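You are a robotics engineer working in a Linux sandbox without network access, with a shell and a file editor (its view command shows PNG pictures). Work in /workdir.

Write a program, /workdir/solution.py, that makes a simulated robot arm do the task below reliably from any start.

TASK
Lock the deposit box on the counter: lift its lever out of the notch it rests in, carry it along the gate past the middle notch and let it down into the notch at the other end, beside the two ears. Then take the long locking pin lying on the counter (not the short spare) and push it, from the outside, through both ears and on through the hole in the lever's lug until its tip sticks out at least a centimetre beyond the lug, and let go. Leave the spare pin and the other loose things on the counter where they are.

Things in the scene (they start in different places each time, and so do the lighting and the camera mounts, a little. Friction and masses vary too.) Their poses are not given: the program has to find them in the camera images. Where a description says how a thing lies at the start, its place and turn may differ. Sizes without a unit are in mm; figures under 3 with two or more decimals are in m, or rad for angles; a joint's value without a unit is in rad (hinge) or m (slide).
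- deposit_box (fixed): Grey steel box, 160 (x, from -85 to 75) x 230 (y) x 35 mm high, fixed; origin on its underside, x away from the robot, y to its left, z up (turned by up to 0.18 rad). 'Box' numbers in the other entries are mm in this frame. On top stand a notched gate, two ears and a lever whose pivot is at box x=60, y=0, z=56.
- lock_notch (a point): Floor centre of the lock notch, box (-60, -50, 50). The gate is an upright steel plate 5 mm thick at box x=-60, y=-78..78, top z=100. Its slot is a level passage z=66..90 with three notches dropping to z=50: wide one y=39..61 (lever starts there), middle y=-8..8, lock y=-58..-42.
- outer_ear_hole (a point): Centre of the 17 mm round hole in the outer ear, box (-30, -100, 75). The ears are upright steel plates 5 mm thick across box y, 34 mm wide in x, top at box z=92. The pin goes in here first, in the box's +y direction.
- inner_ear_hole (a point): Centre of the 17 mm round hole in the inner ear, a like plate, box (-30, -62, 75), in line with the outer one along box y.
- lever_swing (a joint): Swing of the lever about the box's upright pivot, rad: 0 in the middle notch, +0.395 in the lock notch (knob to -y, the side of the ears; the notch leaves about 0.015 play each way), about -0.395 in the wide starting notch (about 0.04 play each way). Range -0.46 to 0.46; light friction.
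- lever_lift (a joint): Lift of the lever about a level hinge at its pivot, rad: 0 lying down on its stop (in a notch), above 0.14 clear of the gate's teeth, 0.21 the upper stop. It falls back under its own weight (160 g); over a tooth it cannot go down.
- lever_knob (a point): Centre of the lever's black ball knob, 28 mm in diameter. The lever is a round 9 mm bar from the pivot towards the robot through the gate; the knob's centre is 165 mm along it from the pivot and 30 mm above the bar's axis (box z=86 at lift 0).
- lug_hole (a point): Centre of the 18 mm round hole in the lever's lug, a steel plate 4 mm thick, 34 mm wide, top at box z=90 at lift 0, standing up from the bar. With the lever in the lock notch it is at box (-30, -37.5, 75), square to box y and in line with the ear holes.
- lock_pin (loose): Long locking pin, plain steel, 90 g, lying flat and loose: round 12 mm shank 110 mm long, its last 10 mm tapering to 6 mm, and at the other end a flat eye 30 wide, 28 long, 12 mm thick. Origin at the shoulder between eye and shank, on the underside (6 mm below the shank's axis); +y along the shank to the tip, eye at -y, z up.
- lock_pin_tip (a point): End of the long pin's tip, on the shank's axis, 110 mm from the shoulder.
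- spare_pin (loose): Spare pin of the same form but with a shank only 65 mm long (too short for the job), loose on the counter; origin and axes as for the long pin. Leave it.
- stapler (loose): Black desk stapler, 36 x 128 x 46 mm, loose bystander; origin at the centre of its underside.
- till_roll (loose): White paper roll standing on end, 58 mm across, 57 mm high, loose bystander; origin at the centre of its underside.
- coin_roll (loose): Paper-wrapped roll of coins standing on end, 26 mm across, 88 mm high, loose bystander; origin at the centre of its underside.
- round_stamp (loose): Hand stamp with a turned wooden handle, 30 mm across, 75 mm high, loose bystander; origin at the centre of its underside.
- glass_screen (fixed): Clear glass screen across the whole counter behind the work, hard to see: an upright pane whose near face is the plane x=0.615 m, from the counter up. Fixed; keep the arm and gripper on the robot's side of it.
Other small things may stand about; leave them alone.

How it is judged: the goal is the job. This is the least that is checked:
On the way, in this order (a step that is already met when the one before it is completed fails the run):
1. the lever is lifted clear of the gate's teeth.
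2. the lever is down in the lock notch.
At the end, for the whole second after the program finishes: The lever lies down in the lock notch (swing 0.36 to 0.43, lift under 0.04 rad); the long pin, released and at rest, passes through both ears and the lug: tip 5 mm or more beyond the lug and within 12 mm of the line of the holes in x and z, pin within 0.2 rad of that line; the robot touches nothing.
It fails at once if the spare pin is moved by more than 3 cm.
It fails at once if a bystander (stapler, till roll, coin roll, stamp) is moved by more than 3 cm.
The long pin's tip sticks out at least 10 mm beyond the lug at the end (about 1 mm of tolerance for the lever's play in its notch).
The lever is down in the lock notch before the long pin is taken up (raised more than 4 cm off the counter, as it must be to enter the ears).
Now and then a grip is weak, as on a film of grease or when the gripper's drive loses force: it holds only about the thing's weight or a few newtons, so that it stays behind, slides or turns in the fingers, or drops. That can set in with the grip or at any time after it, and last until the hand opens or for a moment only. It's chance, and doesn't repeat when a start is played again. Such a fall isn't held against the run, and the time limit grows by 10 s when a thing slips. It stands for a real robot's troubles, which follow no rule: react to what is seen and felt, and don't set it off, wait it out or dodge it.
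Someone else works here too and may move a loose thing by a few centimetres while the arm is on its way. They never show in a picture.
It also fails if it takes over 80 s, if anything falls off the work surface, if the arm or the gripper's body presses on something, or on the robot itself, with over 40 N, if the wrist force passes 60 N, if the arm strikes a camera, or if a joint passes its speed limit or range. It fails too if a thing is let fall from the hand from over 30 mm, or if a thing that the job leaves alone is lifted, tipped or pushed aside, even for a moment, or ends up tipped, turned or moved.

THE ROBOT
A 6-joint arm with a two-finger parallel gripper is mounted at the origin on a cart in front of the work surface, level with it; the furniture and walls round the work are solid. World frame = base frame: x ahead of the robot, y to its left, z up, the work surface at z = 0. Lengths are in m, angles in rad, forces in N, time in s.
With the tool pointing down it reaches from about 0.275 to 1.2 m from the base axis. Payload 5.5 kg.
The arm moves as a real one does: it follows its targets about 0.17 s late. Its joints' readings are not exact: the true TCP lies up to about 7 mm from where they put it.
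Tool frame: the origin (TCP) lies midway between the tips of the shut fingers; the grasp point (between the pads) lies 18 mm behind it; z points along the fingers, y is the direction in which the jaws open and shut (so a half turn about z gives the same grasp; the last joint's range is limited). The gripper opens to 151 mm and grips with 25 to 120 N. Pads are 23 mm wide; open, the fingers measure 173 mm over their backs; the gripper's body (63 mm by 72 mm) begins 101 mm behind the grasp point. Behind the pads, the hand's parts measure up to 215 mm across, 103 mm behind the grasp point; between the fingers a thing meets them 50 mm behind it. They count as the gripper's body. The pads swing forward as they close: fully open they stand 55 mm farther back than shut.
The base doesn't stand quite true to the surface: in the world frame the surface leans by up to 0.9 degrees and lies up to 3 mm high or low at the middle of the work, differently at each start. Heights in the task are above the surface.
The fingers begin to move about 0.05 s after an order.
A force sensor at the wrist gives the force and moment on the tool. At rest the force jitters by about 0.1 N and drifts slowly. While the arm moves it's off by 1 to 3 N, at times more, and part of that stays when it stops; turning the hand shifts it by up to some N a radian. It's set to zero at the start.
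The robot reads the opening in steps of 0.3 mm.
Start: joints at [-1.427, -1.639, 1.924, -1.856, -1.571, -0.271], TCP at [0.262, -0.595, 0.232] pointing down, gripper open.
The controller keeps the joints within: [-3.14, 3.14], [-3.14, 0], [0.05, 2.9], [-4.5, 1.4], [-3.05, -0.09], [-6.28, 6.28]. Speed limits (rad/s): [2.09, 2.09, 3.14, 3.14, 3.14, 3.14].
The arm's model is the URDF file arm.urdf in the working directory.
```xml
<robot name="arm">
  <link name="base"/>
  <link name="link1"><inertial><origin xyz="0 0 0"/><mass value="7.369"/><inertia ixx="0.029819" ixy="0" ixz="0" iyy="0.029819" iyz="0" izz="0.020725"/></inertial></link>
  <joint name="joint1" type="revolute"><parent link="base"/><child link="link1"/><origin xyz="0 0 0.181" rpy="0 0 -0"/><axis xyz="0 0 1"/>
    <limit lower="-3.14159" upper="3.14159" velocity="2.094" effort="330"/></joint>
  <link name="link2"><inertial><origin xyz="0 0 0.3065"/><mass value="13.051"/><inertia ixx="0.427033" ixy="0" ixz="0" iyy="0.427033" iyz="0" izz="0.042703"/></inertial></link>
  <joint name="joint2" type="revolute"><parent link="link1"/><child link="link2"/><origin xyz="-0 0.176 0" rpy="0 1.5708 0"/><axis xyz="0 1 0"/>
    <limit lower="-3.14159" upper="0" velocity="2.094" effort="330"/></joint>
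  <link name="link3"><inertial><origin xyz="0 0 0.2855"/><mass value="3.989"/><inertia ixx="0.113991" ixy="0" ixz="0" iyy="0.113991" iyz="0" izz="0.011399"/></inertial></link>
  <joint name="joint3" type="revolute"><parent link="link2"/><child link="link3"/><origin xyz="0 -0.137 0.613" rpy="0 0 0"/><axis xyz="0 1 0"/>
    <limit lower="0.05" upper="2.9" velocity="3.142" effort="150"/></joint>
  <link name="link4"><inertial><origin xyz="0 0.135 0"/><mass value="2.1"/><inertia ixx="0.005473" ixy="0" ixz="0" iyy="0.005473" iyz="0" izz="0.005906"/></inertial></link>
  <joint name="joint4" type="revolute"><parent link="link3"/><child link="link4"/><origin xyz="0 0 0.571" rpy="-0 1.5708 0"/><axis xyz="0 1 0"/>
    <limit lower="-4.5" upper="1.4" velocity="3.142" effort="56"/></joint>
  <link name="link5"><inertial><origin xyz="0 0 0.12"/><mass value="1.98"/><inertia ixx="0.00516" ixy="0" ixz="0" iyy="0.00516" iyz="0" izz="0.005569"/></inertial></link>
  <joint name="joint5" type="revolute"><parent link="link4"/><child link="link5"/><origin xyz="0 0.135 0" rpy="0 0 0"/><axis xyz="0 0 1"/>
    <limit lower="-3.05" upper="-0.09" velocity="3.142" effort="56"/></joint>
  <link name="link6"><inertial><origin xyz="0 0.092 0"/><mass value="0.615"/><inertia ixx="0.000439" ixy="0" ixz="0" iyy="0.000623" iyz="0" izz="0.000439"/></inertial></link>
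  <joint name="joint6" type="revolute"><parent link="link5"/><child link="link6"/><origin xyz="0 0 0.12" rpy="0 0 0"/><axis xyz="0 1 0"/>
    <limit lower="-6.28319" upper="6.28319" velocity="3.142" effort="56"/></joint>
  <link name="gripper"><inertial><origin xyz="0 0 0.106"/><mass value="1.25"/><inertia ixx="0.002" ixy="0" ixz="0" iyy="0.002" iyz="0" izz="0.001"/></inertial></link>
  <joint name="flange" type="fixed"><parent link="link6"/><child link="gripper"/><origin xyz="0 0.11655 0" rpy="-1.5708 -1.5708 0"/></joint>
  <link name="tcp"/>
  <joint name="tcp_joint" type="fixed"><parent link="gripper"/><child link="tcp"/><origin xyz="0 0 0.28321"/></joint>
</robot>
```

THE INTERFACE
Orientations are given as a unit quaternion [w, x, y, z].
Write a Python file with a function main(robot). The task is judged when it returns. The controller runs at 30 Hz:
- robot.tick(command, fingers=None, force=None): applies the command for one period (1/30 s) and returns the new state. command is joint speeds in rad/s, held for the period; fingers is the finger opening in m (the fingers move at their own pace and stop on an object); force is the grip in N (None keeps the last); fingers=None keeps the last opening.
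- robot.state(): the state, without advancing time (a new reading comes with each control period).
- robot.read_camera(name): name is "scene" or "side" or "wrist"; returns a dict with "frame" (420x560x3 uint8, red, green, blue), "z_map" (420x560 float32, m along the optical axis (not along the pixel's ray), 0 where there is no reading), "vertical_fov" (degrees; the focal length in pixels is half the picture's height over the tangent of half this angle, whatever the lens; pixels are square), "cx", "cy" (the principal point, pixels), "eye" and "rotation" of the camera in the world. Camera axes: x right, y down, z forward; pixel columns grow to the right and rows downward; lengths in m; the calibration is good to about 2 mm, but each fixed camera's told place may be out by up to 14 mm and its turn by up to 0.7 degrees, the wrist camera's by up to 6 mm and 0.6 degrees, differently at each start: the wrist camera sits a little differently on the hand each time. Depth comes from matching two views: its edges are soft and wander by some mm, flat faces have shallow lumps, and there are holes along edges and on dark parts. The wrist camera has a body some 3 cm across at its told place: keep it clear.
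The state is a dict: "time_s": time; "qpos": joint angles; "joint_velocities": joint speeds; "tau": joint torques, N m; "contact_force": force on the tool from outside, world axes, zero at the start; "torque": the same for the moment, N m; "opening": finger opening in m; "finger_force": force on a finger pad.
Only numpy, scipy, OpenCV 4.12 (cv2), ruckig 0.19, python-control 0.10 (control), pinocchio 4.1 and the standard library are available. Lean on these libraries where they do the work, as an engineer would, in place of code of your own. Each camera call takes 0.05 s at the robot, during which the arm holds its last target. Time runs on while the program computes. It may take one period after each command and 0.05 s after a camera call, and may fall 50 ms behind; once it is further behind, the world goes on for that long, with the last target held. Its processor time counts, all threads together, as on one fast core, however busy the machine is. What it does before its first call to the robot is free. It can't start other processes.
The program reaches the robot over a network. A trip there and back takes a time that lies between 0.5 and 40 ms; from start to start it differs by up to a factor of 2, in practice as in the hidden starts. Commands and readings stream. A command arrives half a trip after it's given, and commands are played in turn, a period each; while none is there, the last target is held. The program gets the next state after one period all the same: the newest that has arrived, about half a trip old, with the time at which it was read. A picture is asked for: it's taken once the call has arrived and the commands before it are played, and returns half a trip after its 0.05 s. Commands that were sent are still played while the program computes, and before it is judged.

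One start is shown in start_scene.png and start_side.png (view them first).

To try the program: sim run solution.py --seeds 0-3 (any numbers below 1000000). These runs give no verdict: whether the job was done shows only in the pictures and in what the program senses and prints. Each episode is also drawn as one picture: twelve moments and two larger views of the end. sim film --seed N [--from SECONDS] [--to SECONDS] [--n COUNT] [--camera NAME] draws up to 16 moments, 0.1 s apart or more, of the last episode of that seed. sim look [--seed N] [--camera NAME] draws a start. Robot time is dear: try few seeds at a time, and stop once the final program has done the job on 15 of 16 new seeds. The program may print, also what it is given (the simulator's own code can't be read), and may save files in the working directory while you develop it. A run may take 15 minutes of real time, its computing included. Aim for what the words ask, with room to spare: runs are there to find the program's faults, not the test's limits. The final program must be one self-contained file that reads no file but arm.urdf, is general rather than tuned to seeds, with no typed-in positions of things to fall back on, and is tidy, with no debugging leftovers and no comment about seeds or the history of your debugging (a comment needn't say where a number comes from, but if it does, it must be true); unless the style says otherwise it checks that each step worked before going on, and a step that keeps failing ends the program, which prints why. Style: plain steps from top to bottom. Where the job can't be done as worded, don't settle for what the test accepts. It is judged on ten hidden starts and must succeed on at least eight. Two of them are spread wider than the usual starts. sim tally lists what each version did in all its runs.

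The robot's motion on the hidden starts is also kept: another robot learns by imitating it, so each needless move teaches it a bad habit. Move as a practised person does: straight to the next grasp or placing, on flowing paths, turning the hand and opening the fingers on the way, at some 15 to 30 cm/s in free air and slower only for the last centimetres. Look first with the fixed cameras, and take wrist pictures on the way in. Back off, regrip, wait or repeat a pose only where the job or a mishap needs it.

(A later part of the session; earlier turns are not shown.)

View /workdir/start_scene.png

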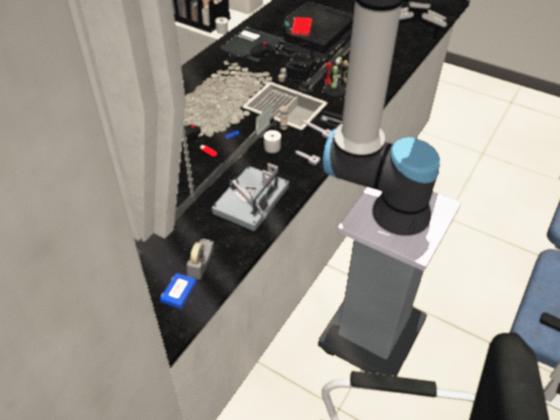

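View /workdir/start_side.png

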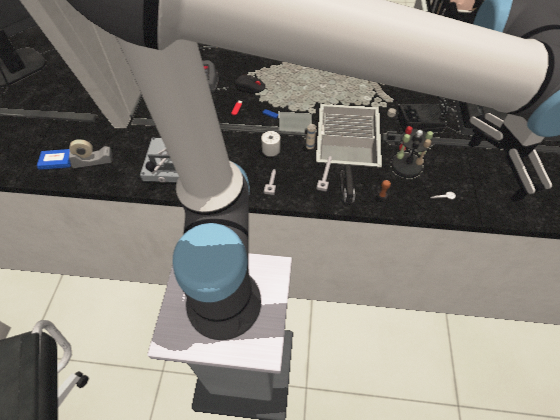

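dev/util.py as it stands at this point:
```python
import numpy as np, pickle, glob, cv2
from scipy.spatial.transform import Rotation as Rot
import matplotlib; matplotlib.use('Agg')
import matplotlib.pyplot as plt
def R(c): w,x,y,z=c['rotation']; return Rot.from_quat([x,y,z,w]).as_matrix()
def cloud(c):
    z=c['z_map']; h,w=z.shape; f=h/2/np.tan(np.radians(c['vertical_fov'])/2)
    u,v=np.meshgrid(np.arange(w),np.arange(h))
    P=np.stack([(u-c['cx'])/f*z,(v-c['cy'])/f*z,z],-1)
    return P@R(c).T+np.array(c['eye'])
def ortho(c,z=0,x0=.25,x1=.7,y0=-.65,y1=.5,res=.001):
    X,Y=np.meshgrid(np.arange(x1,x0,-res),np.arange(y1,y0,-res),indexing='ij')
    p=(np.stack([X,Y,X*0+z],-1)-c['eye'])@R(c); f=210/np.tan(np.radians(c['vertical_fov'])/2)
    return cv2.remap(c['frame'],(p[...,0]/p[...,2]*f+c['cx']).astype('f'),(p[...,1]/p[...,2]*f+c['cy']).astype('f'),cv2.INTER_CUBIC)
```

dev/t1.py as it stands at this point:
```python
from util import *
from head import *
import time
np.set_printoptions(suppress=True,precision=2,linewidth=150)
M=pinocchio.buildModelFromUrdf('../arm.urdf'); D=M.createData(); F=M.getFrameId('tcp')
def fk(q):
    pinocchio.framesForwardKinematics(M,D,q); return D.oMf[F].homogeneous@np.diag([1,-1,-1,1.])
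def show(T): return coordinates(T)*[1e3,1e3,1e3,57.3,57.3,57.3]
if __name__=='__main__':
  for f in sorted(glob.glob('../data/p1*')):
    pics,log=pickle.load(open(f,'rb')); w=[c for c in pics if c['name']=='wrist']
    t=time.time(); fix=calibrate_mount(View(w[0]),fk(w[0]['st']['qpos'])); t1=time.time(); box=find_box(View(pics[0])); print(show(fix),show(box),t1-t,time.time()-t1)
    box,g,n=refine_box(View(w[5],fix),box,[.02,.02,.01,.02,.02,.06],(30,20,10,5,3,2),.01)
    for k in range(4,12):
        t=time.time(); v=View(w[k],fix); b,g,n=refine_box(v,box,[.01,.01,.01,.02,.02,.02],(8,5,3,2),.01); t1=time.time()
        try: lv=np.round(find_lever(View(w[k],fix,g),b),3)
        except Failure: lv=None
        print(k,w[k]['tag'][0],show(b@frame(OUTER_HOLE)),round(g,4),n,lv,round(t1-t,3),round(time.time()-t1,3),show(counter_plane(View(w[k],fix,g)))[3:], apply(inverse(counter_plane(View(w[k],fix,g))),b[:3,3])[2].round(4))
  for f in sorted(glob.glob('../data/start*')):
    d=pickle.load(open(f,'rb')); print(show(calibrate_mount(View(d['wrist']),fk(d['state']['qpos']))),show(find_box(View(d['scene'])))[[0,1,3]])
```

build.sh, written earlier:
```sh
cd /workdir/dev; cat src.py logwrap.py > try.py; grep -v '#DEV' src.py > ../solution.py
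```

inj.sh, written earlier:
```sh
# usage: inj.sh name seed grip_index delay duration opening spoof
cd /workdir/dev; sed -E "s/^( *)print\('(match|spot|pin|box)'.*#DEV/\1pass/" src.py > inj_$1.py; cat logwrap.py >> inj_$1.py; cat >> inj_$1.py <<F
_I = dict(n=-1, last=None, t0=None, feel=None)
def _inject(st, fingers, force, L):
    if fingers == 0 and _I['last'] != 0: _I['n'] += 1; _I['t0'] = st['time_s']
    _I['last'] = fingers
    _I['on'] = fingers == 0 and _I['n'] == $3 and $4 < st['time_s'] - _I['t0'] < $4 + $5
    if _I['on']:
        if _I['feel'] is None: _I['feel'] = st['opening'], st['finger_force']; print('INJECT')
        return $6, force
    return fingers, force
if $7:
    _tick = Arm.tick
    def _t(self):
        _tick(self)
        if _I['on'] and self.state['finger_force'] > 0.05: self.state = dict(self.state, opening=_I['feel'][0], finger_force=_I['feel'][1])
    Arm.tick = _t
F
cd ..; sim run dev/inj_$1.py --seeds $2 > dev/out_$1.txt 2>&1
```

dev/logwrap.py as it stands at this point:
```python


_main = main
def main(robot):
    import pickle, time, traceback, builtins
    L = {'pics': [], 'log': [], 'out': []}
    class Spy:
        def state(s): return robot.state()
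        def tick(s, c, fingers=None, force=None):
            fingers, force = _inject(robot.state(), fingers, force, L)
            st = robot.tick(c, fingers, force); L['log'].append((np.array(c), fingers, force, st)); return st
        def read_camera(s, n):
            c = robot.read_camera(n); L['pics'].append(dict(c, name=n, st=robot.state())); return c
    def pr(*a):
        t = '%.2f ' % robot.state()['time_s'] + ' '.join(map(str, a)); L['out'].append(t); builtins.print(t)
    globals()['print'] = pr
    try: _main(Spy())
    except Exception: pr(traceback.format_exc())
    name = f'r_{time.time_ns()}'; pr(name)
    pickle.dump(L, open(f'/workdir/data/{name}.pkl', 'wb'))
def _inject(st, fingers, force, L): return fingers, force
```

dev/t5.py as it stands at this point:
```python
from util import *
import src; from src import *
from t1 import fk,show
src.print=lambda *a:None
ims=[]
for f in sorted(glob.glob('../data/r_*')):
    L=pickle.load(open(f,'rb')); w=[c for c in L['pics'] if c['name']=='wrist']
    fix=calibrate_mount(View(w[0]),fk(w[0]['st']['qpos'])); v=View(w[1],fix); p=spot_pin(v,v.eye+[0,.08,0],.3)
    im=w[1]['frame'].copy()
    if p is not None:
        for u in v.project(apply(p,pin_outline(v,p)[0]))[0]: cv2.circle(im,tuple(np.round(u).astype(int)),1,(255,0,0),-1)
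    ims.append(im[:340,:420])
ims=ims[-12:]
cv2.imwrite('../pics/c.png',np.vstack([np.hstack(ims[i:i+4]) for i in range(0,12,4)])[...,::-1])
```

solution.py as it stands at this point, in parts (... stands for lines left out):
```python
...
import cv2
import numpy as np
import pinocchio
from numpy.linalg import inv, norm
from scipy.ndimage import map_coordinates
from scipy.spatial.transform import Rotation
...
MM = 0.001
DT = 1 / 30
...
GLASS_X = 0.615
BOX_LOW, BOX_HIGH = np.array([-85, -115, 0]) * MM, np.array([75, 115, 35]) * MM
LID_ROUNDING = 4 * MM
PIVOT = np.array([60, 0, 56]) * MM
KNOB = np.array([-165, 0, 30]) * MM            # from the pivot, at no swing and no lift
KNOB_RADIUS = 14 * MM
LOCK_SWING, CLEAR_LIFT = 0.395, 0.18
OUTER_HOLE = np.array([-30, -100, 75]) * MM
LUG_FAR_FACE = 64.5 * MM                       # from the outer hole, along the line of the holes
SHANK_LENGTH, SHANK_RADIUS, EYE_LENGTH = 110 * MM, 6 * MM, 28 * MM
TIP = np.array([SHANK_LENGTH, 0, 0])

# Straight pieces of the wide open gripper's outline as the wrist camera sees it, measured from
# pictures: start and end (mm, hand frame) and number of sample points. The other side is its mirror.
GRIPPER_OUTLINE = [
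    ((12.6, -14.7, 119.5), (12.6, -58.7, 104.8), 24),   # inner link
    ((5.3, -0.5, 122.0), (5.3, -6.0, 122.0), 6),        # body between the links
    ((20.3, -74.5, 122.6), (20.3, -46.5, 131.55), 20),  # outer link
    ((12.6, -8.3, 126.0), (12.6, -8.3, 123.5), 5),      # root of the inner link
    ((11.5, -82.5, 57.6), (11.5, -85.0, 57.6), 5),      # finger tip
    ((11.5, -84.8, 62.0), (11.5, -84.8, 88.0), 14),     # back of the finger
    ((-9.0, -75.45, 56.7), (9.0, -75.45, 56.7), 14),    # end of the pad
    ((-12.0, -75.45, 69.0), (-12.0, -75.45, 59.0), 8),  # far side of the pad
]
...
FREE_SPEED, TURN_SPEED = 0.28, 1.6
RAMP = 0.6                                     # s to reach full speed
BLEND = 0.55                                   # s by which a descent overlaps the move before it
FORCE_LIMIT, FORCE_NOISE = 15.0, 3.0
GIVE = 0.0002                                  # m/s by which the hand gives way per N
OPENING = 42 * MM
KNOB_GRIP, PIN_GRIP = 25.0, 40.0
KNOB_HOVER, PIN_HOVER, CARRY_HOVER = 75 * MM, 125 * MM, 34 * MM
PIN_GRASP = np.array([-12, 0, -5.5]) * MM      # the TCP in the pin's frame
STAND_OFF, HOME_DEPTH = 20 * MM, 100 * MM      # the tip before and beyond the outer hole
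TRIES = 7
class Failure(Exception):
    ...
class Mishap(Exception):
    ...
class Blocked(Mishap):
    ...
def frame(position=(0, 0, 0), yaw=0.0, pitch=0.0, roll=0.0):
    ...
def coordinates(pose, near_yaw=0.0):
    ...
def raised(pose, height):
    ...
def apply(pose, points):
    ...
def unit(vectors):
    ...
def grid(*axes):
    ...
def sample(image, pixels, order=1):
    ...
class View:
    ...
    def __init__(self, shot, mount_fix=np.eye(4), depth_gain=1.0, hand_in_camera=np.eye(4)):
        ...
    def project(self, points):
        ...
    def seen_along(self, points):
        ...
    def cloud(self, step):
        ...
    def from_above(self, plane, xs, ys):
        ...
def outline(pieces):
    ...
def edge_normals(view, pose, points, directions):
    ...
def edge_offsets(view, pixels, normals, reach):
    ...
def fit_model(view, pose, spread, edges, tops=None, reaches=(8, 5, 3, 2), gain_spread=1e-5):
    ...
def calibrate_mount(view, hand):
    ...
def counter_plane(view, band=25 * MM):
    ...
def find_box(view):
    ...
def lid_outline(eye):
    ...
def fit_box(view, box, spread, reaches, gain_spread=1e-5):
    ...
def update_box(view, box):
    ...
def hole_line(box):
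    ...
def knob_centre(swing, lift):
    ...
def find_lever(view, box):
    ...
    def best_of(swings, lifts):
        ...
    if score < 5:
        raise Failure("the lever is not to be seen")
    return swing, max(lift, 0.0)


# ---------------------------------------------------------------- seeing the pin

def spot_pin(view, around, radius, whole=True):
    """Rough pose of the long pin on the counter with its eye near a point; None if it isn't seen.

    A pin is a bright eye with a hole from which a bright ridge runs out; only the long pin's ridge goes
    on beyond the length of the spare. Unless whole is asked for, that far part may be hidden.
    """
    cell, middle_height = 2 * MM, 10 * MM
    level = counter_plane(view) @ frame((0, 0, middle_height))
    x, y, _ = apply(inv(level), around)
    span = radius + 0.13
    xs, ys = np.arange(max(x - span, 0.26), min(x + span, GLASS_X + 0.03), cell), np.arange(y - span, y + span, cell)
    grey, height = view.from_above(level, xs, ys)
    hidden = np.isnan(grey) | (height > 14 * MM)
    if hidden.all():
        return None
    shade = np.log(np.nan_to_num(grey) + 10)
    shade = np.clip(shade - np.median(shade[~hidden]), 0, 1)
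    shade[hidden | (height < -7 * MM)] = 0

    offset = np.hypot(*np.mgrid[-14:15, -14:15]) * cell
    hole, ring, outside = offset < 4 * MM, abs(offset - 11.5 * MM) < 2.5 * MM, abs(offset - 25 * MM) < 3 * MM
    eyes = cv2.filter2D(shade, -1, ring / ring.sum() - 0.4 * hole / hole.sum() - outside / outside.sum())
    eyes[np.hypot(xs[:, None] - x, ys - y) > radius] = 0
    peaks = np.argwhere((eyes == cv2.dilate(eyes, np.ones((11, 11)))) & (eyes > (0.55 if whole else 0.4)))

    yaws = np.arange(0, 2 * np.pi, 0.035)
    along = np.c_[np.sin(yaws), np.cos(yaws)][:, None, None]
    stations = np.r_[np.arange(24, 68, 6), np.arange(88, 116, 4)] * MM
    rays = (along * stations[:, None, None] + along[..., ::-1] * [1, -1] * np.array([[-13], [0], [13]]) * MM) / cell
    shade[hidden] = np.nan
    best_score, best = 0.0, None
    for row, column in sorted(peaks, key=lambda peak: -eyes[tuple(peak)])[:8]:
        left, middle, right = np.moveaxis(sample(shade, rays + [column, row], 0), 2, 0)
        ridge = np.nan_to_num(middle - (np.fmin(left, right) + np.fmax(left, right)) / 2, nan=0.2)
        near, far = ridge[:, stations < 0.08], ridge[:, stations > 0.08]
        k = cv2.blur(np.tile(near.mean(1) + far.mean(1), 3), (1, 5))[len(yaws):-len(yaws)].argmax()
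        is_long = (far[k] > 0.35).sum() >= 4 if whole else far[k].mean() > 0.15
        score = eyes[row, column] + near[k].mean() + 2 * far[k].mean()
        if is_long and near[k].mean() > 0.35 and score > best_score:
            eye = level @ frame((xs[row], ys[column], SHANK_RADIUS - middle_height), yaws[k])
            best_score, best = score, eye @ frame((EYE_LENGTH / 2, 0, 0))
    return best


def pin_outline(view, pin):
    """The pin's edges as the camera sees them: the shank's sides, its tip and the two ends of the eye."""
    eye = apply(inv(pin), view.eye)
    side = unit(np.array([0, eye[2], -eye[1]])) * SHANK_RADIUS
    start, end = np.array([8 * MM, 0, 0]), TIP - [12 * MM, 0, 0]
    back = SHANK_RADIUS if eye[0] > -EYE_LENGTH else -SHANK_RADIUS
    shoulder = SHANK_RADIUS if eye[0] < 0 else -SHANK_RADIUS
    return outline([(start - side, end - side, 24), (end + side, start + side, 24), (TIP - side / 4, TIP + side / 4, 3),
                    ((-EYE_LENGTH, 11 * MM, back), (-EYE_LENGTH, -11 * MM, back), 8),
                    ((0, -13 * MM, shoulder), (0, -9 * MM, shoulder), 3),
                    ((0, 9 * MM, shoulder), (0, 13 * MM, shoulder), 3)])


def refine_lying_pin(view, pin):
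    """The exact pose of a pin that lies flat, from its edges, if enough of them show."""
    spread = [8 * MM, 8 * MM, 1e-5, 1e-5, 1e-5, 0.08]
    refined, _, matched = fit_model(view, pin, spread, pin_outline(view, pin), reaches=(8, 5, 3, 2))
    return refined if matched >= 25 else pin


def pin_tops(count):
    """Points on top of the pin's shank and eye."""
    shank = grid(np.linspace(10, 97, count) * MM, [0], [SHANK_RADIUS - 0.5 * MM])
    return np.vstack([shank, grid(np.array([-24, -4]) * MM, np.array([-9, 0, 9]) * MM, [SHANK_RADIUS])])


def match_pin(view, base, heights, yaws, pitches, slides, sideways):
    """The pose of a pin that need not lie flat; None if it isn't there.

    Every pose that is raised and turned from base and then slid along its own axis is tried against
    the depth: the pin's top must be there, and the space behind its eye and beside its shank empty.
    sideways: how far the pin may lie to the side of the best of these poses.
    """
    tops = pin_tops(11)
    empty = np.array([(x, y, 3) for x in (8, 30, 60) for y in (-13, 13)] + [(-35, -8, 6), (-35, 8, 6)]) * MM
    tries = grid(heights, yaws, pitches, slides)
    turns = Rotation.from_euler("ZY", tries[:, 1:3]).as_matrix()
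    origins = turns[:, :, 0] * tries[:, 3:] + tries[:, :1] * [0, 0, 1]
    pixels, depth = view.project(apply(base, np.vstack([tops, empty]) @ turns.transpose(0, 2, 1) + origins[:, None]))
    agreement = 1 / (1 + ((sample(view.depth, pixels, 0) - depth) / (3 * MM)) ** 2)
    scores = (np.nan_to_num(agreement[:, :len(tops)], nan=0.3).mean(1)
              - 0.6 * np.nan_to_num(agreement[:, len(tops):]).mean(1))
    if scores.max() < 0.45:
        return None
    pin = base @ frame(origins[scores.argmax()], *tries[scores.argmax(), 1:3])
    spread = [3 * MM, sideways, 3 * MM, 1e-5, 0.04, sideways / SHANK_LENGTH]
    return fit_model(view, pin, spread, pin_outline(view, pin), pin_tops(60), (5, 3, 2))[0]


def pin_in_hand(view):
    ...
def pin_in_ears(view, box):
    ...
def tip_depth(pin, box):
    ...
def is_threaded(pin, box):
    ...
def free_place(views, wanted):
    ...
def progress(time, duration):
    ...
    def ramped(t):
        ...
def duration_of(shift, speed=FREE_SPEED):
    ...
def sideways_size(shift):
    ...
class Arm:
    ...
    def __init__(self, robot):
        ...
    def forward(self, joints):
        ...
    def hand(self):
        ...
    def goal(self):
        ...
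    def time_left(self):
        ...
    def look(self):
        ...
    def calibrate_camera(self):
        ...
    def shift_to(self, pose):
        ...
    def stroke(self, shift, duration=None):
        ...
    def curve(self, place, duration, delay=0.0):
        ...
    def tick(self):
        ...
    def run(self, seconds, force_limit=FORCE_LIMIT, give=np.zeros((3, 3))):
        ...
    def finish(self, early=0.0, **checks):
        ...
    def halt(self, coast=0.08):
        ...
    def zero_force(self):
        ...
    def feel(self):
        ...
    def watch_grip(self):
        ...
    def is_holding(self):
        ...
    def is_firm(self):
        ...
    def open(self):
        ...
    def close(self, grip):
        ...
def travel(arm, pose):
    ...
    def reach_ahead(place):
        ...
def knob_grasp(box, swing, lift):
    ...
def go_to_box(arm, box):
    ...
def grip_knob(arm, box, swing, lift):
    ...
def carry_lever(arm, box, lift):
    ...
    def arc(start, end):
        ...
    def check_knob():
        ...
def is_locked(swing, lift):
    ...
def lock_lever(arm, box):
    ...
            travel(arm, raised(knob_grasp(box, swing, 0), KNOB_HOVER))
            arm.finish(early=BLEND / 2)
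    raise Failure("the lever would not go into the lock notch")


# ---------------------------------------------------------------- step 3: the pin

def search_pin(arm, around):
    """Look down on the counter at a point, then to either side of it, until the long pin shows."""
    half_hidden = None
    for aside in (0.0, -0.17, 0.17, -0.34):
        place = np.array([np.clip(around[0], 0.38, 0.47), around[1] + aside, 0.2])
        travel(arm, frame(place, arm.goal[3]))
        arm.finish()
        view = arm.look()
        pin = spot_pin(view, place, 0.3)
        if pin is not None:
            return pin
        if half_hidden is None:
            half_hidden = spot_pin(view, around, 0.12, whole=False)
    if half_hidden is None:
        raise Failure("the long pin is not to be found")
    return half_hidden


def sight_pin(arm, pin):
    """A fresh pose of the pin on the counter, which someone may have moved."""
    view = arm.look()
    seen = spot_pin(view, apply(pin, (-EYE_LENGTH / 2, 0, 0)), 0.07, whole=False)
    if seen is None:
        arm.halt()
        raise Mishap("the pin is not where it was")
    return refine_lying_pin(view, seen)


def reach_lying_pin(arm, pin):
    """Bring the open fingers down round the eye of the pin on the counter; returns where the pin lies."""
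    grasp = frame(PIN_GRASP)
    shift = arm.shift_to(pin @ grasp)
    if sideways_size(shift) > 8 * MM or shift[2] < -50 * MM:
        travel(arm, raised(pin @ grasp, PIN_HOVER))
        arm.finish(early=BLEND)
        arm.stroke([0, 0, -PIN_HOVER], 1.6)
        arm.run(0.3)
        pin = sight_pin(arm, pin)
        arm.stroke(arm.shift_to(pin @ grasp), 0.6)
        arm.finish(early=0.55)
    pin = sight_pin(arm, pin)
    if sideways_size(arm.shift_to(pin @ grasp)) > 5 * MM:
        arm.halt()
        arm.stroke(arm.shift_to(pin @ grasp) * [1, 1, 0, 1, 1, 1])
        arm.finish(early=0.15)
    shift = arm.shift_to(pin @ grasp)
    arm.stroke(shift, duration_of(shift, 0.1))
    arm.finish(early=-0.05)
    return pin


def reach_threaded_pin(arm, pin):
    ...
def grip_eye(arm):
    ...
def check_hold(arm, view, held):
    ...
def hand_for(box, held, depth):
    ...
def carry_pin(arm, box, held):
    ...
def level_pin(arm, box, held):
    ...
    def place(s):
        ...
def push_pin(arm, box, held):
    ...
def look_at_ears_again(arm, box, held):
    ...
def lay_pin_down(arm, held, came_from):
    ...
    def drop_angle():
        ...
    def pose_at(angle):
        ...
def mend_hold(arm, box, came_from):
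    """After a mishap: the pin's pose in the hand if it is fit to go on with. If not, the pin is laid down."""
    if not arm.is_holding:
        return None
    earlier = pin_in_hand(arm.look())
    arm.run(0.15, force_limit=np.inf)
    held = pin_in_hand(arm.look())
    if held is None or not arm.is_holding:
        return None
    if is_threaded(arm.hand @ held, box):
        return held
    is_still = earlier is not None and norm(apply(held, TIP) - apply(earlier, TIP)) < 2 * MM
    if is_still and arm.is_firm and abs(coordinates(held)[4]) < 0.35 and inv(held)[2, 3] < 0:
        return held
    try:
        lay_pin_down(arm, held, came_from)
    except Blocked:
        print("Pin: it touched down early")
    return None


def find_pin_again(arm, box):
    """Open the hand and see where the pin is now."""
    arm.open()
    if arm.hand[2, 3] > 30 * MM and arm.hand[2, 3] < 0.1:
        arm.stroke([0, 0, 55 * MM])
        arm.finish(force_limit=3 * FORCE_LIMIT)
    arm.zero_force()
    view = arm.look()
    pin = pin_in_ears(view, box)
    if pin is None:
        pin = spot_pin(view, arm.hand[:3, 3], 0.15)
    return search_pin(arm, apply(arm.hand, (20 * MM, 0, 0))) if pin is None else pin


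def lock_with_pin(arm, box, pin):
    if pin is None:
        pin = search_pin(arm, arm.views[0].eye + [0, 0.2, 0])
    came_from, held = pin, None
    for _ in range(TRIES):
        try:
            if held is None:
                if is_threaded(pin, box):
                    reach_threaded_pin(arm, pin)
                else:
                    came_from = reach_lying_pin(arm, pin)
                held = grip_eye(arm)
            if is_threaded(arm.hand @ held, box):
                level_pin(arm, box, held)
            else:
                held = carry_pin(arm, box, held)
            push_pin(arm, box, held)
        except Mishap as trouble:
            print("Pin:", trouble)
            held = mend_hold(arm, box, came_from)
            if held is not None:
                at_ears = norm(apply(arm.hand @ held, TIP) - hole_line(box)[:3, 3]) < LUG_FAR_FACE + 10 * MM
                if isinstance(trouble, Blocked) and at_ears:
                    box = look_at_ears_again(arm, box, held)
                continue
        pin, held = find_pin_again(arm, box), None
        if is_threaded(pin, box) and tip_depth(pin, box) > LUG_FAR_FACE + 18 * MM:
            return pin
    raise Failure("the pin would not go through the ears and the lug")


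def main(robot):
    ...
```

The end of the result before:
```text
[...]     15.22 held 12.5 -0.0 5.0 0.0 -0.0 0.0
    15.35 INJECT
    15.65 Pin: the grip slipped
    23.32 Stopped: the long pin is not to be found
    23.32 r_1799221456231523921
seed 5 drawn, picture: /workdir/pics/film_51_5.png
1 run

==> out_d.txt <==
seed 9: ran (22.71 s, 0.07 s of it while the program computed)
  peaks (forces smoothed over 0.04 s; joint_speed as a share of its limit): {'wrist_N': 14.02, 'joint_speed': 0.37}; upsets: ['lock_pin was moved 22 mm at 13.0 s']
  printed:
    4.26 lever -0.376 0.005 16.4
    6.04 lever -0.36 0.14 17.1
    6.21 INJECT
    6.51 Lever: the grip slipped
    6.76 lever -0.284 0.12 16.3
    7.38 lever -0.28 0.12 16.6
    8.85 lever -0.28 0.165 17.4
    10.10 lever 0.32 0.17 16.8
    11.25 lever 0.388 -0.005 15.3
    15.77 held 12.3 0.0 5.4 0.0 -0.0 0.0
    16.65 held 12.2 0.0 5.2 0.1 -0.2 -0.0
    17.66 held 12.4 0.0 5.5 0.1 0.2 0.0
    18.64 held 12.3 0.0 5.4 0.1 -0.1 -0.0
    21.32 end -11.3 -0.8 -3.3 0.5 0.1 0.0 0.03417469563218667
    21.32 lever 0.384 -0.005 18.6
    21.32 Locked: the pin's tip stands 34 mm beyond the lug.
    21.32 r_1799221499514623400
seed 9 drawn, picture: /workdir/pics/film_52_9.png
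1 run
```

```bash
cd /workdir; sim film --seed 6 --from 13.4 --to 27 --camera wrist --n 16; sim film --seed 5 --from 15.2 --to 23 --camera wrist --n 16;  rm data/r_1799221374792451561.pkl
```

```text
picture: /workdir/pics/part_0_6.png
picture: /workdir/pics/part_1_5.png
```

View /workdir/pics/part_0_6.png

View /workdir/pics/part_1_5.png

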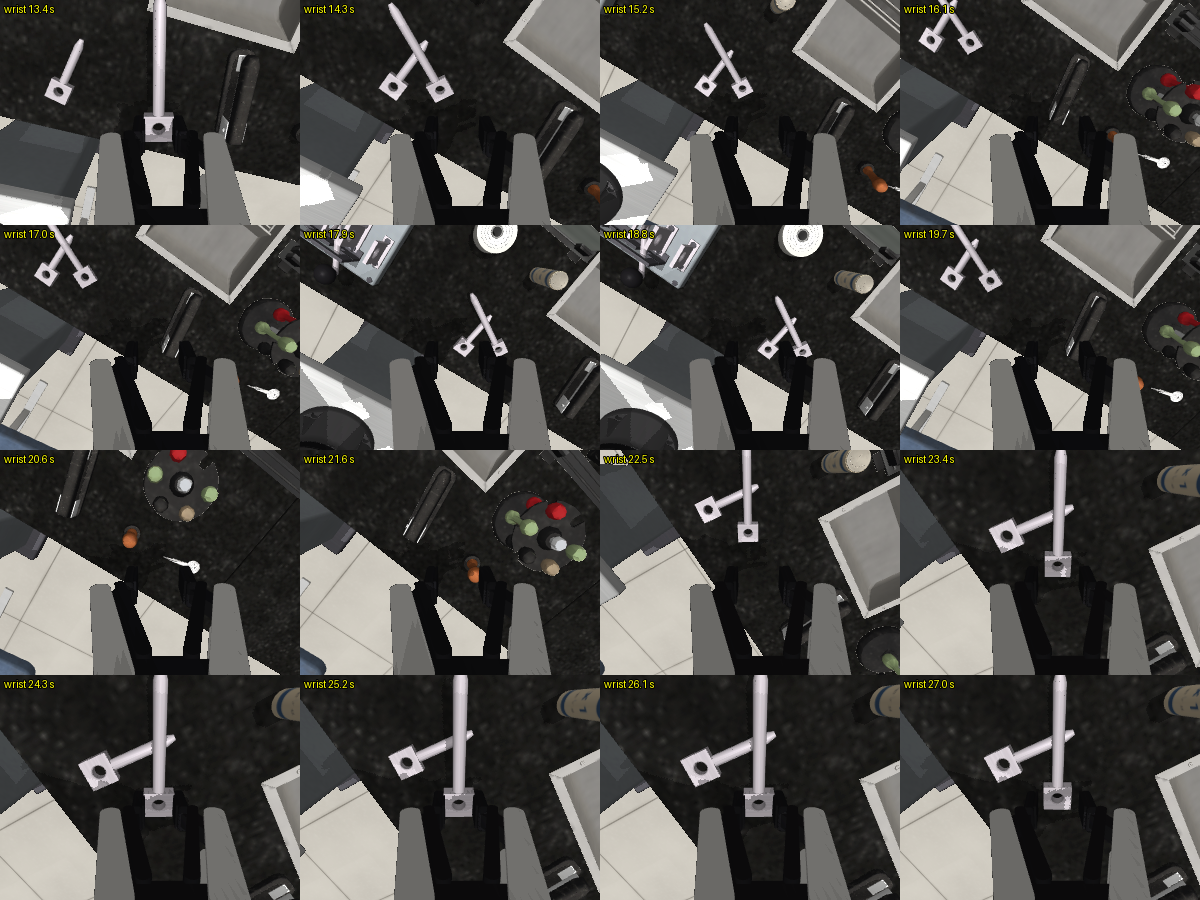

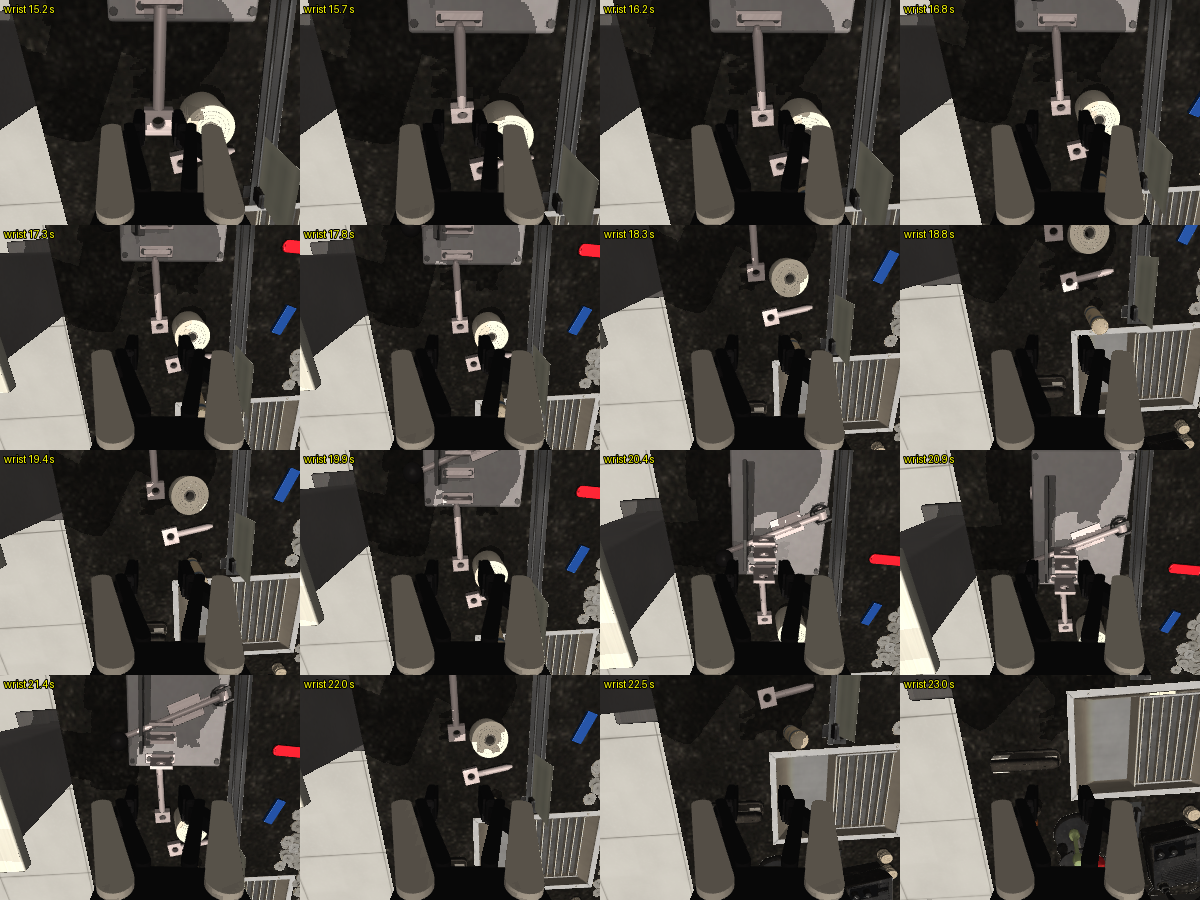

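```bash
cd /workdir/dev; python3 - <<'E'
s=open('src.py').read()
a=s.index("def spot_pin("); b=s.index("def pin_outline(")
s=s[:a]+'''def spot_eyes(view, counter, around, radius):
    """Top centres of what look like pins' eyes near a point: bright rings with a dark hole and surround."""
    cell, eye_top = 2 * MM, 2 * SHANK_RADIUS
    level = counter @ frame((0, 0, eye_top))
    x, y, _ = apply(inv(level), around)
    span = radius + 0.03
    xs, ys = np.arange(max(x - span, 0.26), min(x + span, GLASS_X + 0.03), cell), np.arange(y - span, y + span, cell)
    grey, height = view.from_above(level, xs, ys)
    hidden = np.isnan(grey) | (height > 40 * MM)
    if hidden.all():
        return []
    shade = np.log(np.nan_to_num(grey) + 10)
    shade = np.clip(shade - np.median(shade[~hidden]), 0, 1)
    shade[hidden | (height < -9 * MM)] = 0
    offsets = np.mgrid[-14:15, -14:15]
    distance = np.hypot(*offsets) * cell
    hole, ring, outside = distance < 4 * MM, abs(distance - 11.5 * MM) < 2.5 * MM, abs(distance - 25 * MM) < 3 * MM
    likeness = cv2.filter2D(shade, -1, ring / ring.sum() - 0.4 * hole / hole.sum() - outside / outside.sum())
    likeness[np.hypot(xs[:, None] - x, ys - y) > radius] = 0
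    peaks = np.argwhere((likeness == cv2.dilate(likeness, np.ones((11, 11)))) & (likeness > 0.5))
    eyes = []
    for row, column in sorted(peaks, key=lambda peak: -likeness[tuple(peak)])[:4]:
        rise = np.median(np.nan_to_num(sample(height, offsets[::-1, ring].T + [column, row], 0)))
        centre = apply(level, (xs[row], ys[column], 0))
        eyes.append(centre + (view.eye - centre) * max(rise, 0) / (view.eye - centre)[2])
        print('eye', np.round(eyes[-1], 3), round(float(likeness[row, column]), 2))  #DEV
    return eyes


def spot_pin(view, around, radius, pitches=(0.0,), whole=True):
    """Rough pose of the long pin with its eye near a point and one of the given pitches; None if unseen.

    From a pin's eye a ridge runs out, brighter or higher than what lies beside it. Only the long pin's
    ridge goes on beyond the length of the spare. Unless whole is asked for, that far part may be hidden.
    """
    counter = counter_plane(view)
    yaws = np.arange(0, 2 * np.pi, 0.035)
    turns = grid(pitches, yaws)[:, ::-1]
    stations = np.r_[np.arange(24, 68, 6), np.arange(88, 116, 4)] * MM
    rays = grid(stations, np.array([-13, 0, 13]) * MM, [-2 * MM]) @ (
        counter[:3, :3] @ Rotation.from_euler("ZY", turns).as_matrix()).transpose(0, 2, 1)
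    best_score, best = 0.0, None
    for eye in spot_eyes(view, counter, around, radius):
        pixels, depth = view.project((eye + rays).reshape(len(turns), -1, 3, 3))
        shade, beyond = np.log(sample(view.grey, pixels, 0) + 10), sample(view.depth, pixels, 0) - depth
        brighter = (shade[..., 1:2] - shade[..., ::2]).clip(0, 1).mean(-1)
        higher = ((beyond[..., ::2] - beyond[..., 1:2]) / (8 * MM)).clip(0, 1).mean(-1)
        ridge = np.fmax(brighter, higher) / (1 + (np.nan_to_num(beyond[..., 1], nan=6 * MM) / (7 * MM)) ** 4)
        ridge[np.isnan(ridge) | (beyond[..., 1] < -15 * MM)] = 0.2
        near, far = ridge[:, stations < 0.08], ridge[:, stations > 0.08]
        scores = near.mean(1) + far.mean(1)
        k = (scores + np.roll(scores, 1) + np.roll(scores, -1)).argmax()
        is_long = (far[k] > 0.5).sum() >= 4 if whole else far[k].mean() > 0.15
        print('ray', np.round(turns[k], 2), round(near[k].mean(), 2), np.round(far[k], 1))  #DEV
        if is_long and near[k].mean() > 0.5 and scores[k] > best_score:
            turn = counter @ frame((0, 0, 0), *turns[k])
            turn[:3, 3] = eye
            best_score, best = scores[k], turn @ frame((EYE_LENGTH / 2, 0, -SHANK_RADIUS))
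    return best


'''+s[b:]
a=s.index("def refine_lying_pin("); b=s.index("def match_pin(")
s=s[:a]+'''def pin_tops(count):
    """Points on top of the pin's shank and eye."""
    shank = grid(np.linspace(10, 97, count) * MM, [0], [SHANK_RADIUS - 0.5 * MM])
    return np.vstack([shank, grid(np.array([-24, -4]) * MM, np.array([-9, 0, 9]) * MM, [SHANK_RADIUS])])


def is_flat(pin):
    return abs(coordinates(pin)[4]) < 0.05


def refine_lying_pin(view, pin):
    """The exact pose of a pin that lies on the counter or leans on something."""
    spread = [8 * MM, 8 * MM, 3 * MM, 1e-5, 0.05, 0.08]
    pin = fit_model(view, pin, spread, pin_outline(view, pin), pin_tops(40))[0]
    if is_flat(pin):
        counter = counter_plane(view)
        x, y, _, yaw = coordinates(inv(counter) @ pin)[:4]
        pin = counter @ frame((x, y, SHANK_RADIUS), yaw)
        pin = fit_model(view, pin, spread * np.array([1, 1, 1e-3, 1, 1e-3, 1]), pin_outline(view, pin), reaches=(4, 2))[0]
    print('pin', sh(pin))  #DEV
    return pin


'''+s[b:]
s=s.replace("pin_tops(60), (5, 3, 2))[0]","pin_tops(60), (12, 6, 3, 2))[0]")
a=s.index("def search_pin("); b=s.index("def reach_lying_pin(")
s=s[:a]+'''def search_pin(arm, around):
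    """Look down on the counter at a point, then to either side of it, until the long pin shows."""
    for aside in (0.0, 0.15, -0.15, -0.3):
        place = np.array([np.clip(around[0], 0.38, 0.47), around[1] + aside, 0.2])
        travel(arm, frame(place, arm.goal[3]))
        arm.finish()
        pin = spot_pin(arm.look(), place, 0.3, ANY_PITCH)
        if pin is not None:
            return pin
    raise Failure("the long pin is not to be found")


def sight_pin(arm, pin):
    """A fresh pose of the pin on the counter, which someone may have moved."""
    view = arm.look()
    seen = spot_pin(view, apply(pin, (-EYE_LENGTH / 2, 0, 0)), 0.07, [coordinates(pin)[4]], whole=False)
    if seen is None:
        arm.halt()
        raise Mishap("the pin is not where it was")
    return refine_lying_pin(view, seen)


'''+s[b:]
s=s.replace("pin = spot_pin(view, arm.hand[:3, 3], 0.15)","pin = spot_pin(view, arm.hand[:3, 3], 0.15, ANY_PITCH)")
s=s.replace("TIP = np.array([SHANK_LENGTH, 0, 0])\n","TIP = np.array([SHANK_LENGTH, 0, 0])\nANY_PITCH = np.linspace(-0.63, 0.42, 16)       # how a fallen pin may lean\n")
s=s.replace("""                    came_from = reach_lying_pin(arm, pin)
""","""                    pin = reach_lying_pin(arm, pin)
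                    came_from = pin if is_flat(pin) else came_from
""")
s=s.replace("norm(apply(held, TIP) - apply(earlier, TIP)) < 2 * MM","abs(apply(held, TIP) - apply(earlier, TIP))[2] < 2 * MM")
s=s.replace("    if arm.hand[2, 3] > 30 * MM and arm.hand[2, 3] < 0.1:","    if 30 * MM < arm.hand[2, 3] < 0.1:")
open('src.py','w').write(s)
s=open('logwrap.py').read().replace("    pickle.dump","    L['pics'] = L['pics'][:2] + L['pics'][2:][-24:]\n    pickle.dump");open('logwrap.py','w').write(s)
E
sed -i 's/match|spot|pin|box/match|spot|pin|box|eye|ray/' inj.sh; sh build.sh
cat > t6.py <<'E'
from util import *
import src,time,sys; from src import *
from t1 import fk,show
for f in sorted(glob.glob('../data/r_*'))[3:]:
    L=pickle.load(open(f,'rb')); w=[c for c in L['pics'] if c['name']=='wrist']
    fix=calibrate_mount(View(w[0]),fk(w[0]['st']['qpos']))
    if '1456231' in f: ks=[(k,ANY_PITCH) for k in range(len(w)-5,len(w))]
    else: ks=[(1,(0.,))]+[(k,(0.,)) for k,c in enumerate(w) if 9.7<c['st']['time_s']<11.3][:1]
    for k,P in ks:
        print(f[-12:],k); v=View(w[k],fix,1.002); t=time.time(); p=spot_pin(v,v.eye+[0,.08*(k==1),0],.3,P); t=time.time()-t
        print('  ->',round(t,3),None if p is None else show(refine_lying_pin(v,p)))
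E
OMP_NUM_THREADS=1 python3 t6.py | grep -v '^pin'
```

```text
94083197.pkl 1
eye [ 0.4  -0.26  0.01] 0.81
eye [ 0.29 -0.07  0.01] 0.51
ray [0.28 0.  ] 0.94 [0.  0.  0.  0.  0.1 0.1 0.2]
ray [3.05 0.  ] 0.24 [0.2 0.2 0.2 0.2 0.2 0.2 0.2]
  -> 0.012 None
94083197.pkl 6
eye [0.43 0.   0.01] 0.83
ray [6.2 0. ] 0.99 [1. 1. 1. 1. 1. 1. 1.]
  -> 0.009 [441.54  -1.14   7.96  -6.6   -1.2   -0.08]
71271068.pkl 1
eye [ 0.4  -0.25  0.01] 0.92
eye [ 0.4  -0.13  0.01] 0.89
eye [ 0.29 -0.05  0.01] 0.54
ray [6.13 0.  ] 1.0 [1. 1. 1. 1. 1. 1. 1.]
ray [0. 0.] 1.0 [0. 0. 0. 0. 0. 0. 0.]
ray [3.05 0.  ] 0.25 [0.2 0.  0.3 0.3 0.3 0.3 0. ]
  -> 0.011 [ 413.21 -245.31    6.97   -9.03   -0.2    -0.04]
71271068.pkl 5
eye [ 0.42 -0.25  0.01] 0.92
eye [ 0.4  -0.13  0.01] 0.91
eye [ 0.42 -0.35  0.01] 0.53
ray [6.13 0.  ] 0.99 [1.  1.  1.  1.  1.  1.  0.2]
ray [0. 0.] 1.0 [0.  0.  0.1 0.  0.1 0.  0. ]
ray [1.54 0.  ] 0.04 [0.8 0.5 0.5 0.6 1.  0.6 0.5]
  -> 0.012 [ 430.36 -256.29    8.16   -9.93   -0.29   -0.02]
72843385.pkl 1
eye [ 0.51 -0.11  0.01] 0.87
eye [ 0.35 -0.12  0.01] 0.85
eye [ 0.29 -0.04  0.01] 0.54
ray [3.64 0.  ] 1.0 [1. 1. 1. 1. 1. 1. 1.]
ray [0.14 0.  ] 1.0 [0. 0. 0. 0. 0. 0. 0.]
ray [5.6 0. ] 0.02 [0.6 0.8 1.  0.6 0.5 0.5 0.7]
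  -> 0.012 [ 499.77 -117.69    6.09 -152.08   -0.97    0.11]
72843385.pkl 5
eye [ 0.52 -0.11  0.01] 0.93
eye [ 0.56 -0.16  0.04] 0.51
ray [3.64 0.  ] 0.99 [1. 1. 1. 1. 1. 1. 1.]
ray [0.91 0.  ] 0.15 [0.3 0.1 0.4 0.1 0.1 0.5 0. ]
  -> 0.01 [ 504.4  -119.34    9.28 -151.89   -0.5     0.42]
97796164.pkl 1
eye [ 0.36 -0.24  0.02] 0.92
ray [6.16 0.  ] 1.0 [0. 0. 0. 0. 0. 0. 0.]
  -> 0.009 None
97796164.pkl 6
eye [0.55 0.06 0.02] 0.93
ray [4.06 0.  ] 1.0 [1. 1. 1. 1. 1. 1. 1.]
  -> 0.009 [ 540.58   48.44   14.58 -127.81   -0.36    0.29]
81682752.pkl 1
eye [ 0.36 -0.24  0.01] 0.93
eye [ 0.5  -0.12  0.01] 0.85
ray [0.74 0.  ] 0.99 [1.  1.  1.  1.  1.  0.9 1. ]
ray [3.92 0.  ] 0.22 [1. 1. 1. 1. 1. 1. 1.]
  -> 0.01 [ 372.23 -234.16    6.34   41.09   -0.11    0.08]
81682752.pkl 5
eye [ 0.36 -0.24  0.01] 0.92
ray [0.74 0.  ] 0.99 [1. 1. 1. 1. 1. 1. 1.]
  -> 0.009 [ 372.58 -236.07    7.43   41.25   -0.07    0.02]
64420626.pkl 1
eye [ 0.38 -0.27  0.02] 0.92
eye [ 0.36 -0.12  0.02] 0.8
ray [0.11 0.  ] 1.0 [1. 1. 1. 1. 1. 1. 1.]
ray [6.02 0.  ] 1.0 [0. 0. 0. 0. 0. 0. 0.]
  -> 0.01 [ 396.83 -271.32   13.21    6.92    0.66   -0.33]
64420626.pkl 5
eye [ 0.39 -0.27  0.02] 0.92
eye [ 0.37 -0.12  0.02] 0.92
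ray [0.11 0.  ] 0.99 [1. 1. 1. 1. 1. 1. 1.]
ray [6.06 0.  ] 0.99 [0. 0. 0. 0. 0. 0. 0.]
  -> 0.01 [ 397.34 -272.61   14.12    6.95    0.67   -0.44]
84632004.pkl 1
eye [ 0.38 -0.27  0.02] 0.92
eye [ 0.36 -0.12  0.02] 0.8
ray [0.11 0.  ] 1.0 [1. 1. 1. 1. 1. 1. 1.]
ray [6.02 0.  ] 1.0 [0. 0. 0. 0. 0. 0. 0.]
  -> 0.01 [ 396.83 -271.32   13.21    6.92    0.66   -0.33]
84632004.pkl 7
eye [ 0.38 -0.27  0.02] 0.93
eye [ 0.37 -0.12  0.02] 0.91
ray [0.11 0.  ] 0.99 [1. 1. 1. 1. 1. 1. 1.]
ray [6.02 0.  ] 1.0 [0. 0. 0. 0. 0. 0. 0.]
  -> 0.01 [ 397.41 -272.6    14.12    6.96    0.71   -0.44]
27801519.pkl 1
eye [ 0.36 -0.24  0.01] 0.93
eye [ 0.5  -0.12  0.01] 0.85
ray [0.74 0.  ] 0.99 [1.  1.  1.  1.  1.  0.9 1. ]
ray [3.92 0.  ] 0.22 [1. 1. 1. 1. 1. 1. 1.]
  -> 0.01 [ 372.23 -234.16    6.34   41.09   -0.11    0.08]
27801519.pkl 7
eye [ 0.36 -0.24  0.01] 0.89
ray [0.7 0. ] 0.99 [1. 1. 1. 1. 1. 1. 1.]
  -> 0.008 [ 372.58 -236.01    7.44   41.17   -0.09    0.03]
09871144.pkl 1
eye [ 0.39 -0.17  0.01] 0.9
eye [ 0.4  -0.26  0.01] 0.88
eye [ 0.29 -0.08  0.01] 0.53
ray [6.26 0.  ] 1.0 [0. 0. 0. 0. 0. 0. 0.]
ray [0.21 0.  ] 1.0 [1. 1. 1. 1. 1. 1. 1.]
ray [0.66 0.  ] 0.23 [0.2 0.2 0.2 0.2 0.2 0.2 0.2]
  -> 0.011 [ 407.39 -258.88    7.51   11.64   -0.39    0.02]
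09871144.pkl 7
eye [ 0.39 -0.17  0.01] 0.93
eye [ 0.39 -0.16  0.01] 0.93
eye [ 0.4  -0.26  0.01] 0.92
ray [0. 0.] 0.99 [0.1 0.  0.  0.  0.  0.  0. ]
ray [6.2 0. ] 0.99 [0. 0. 0. 0. 0. 0. 0.]
ray [0.21 0.  ] 0.99 [1. 1. 1. 1. 1. 1. 1.]
  -> 0.011 [ 407.73 -260.2     8.68   11.62   -0.42   -0.05]
05091856.pkl 1
eye [ 0.39 -0.29  0.02] 0.92
eye [ 0.47 -0.05  0.02] 0.66
ray [6.2 0. ] 1.0 [0.1 0.1 0.  0.  0.  0.  0.1]
ray [5.01 0.  ] 0.98 [1. 1. 1. 1. 1. 1. 1.]
  -> 0.01 [471.44 -60.29   9.89 -72.9   -0.55  -0.5 ]
05091856.pkl 7
eye [ 0.48 -0.04  0.02] 0.92
ray [5.01 0.  ] 1.0 [1.  1.  1.  1.  1.  1.  0.2]
  -> 0.008 [483.37 -47.16  12.34 -73.19  -0.53  -0.14]
51200483.pkl 1
eye [ 0.39 -0.25  0.02] 0.92
eye [ 0.44 -0.11  0.01] 0.83
ray [5.95 0.  ] 1.0 [1. 1. 1. 1. 1. 1. 1.]
ray [5.6 0. ] 1.0 [0. 0. 0. 0. 0. 0. 0.]
  -> 0.01 [ 406.32 -248.81   11.94  -19.13    0.25   -1.06]
51200483.pkl 7
eye [ 0.44 -0.1   0.02] 0.93
eye [ 0.41 -0.26  0.02] 0.92
ray [5.64 0.  ] 0.99 [0.  0.  0.  0.1 0.  0.  0. ]
ray [5.95 0.  ] 0.99 [1.  1.  1.  0.2 0.2 0.2 0.2]
  -> 0.01 None
66113229.pkl 1
eye [ 0.4  -0.23  0.02] 0.93
eye [ 0.29 -0.17  0.02] 0.51
eye [ 0.29 -0.07  0.02] 0.5
ray [0.04 0.  ] 1.0 [0.  0.  0.  0.  0.1 0.1 0. ]
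ray [1.47 0.  ] 0.0 [0.  0.3 0.3 0.3 0.3 0.6 0.6]
ray [3.08 0.  ] 0.25 [0.  0.3 0.3 0.3 0.3 0.2 0.2]
  -> 0.011 None
66113229.pkl 7
eye [0.49 0.01 0.02] 0.93
eye [ 0.4  -0.23  0.02] 0.72
eye [ 0.55 -0.17  0.03] 0.51
ray [5.39 0.  ] 0.99 [1. 1. 1. 1. 1. 1. 1.]
ray [6.16 0.  ] 0.7 [0.2 0.2 0.2 0.2 0.2 0.2 0.2]
ray [4.76 0.  ] 0.22 [0.2 0.2 0.2 0.2 0.2 0.2 0.2]
  -> 0.011 [496.14  -3.57  11.97 -52.02  -0.03  -0.36]
27681270.pkl 1
eye [ 0.39 -0.17  0.01] 0.9
eye [ 0.4  -0.26  0.01] 0.88
eye [ 0.29 -0.08  0.01] 0.53
ray [6.26 0.  ] 1.0 [0. 0. 0. 0. 0. 0. 0.]
ray [0.21 0.  ] 1.0 [1. 1. 1. 1. 1. 1. 1.]
ray [0.66 0.  ] 0.23 [0.2 0.2 0.2 0.2 0.2 0.2 0.2]
  -> 0.012 [ 407.39 -258.88    7.51   11.64   -0.39    0.02]
27681270.pkl 7
eye [ 0.39 -0.17  0.01] 0.93
eye [ 0.39 -0.16  0.01] 0.93
eye [ 0.4  -0.26  0.01] 0.92
ray [0. 0.] 0.99 [0.1 0.  0.  0.  0.  0.  0. ]
ray [6.2 0. ] 0.99 [0. 0. 0. 0. 0. 0. 0.]
ray [0.21 0.  ] 0.99 [1. 1. 1. 1. 1. 1. 1.]
  -> 0.011 [ 407.73 -260.2     8.68   11.62   -0.42   -0.05]
31523921.pkl 12
eye [ 0.5  -0.11  0.02] 0.96
eye [ 0.48 -0.03  0.02] 0.72
ray [ 1.78 -0.07] 0.01 [0.5 0.6 0.6 0.8 0.7 0.9 0.7]
ray [ 1.58 -0.28] 0.99 [1. 1. 1. 1. 1. 1. 1.]
  -> 0.04 [476.67 -19.96  17.45  90.63 -16.38  -0.44]
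31523921.pkl 13
eye [ 0.5  -0.12  0.02] 0.94
eye [ 0.48 -0.03  0.02] 0.73
ray [ 1.75 -0.07] 0.01 [0.5 0.5 0.5 0.7 0.9 0.7 0.9]
ray [ 1.58 -0.28] 0.97 [1.  1.  1.  1.  0.9 1.  1. ]
  -> 0.038 [476.67 -20.41  17.48  90.57 -16.22  -0.44]
31523921.pkl 14
eye [ 0.5  -0.12  0.01] 0.93
eye [ 0.47 -0.04  0.01] 0.87
ray [0.14 0.  ] 1.0 [0.  0.  0.  0.  0.  0.3 0. ]
ray [5.56 0.  ] 0.08 [0.  0.  0.  0.  0.6 1.  1. ]
  -> 0.036 None
31523921.pkl 15
  -> 0.009 None
31523921.pkl 16
  -> 0.009 None
14623400.pkl 1
eye [ 0.39 -0.25  0.02] 0.92
eye [ 0.44 -0.11  0.01] 0.83
ray [5.95 0.  ] 1.0 [1. 1. 1. 1. 1. 1. 1.]
ray [5.6 0. ] 1.0 [0. 0. 0. 0. 0. 0. 0.]
  -> 0.01 [ 406.32 -248.81   11.94  -19.13    0.25   -1.06]
14623400.pkl 8
  -> 0.007 None
```

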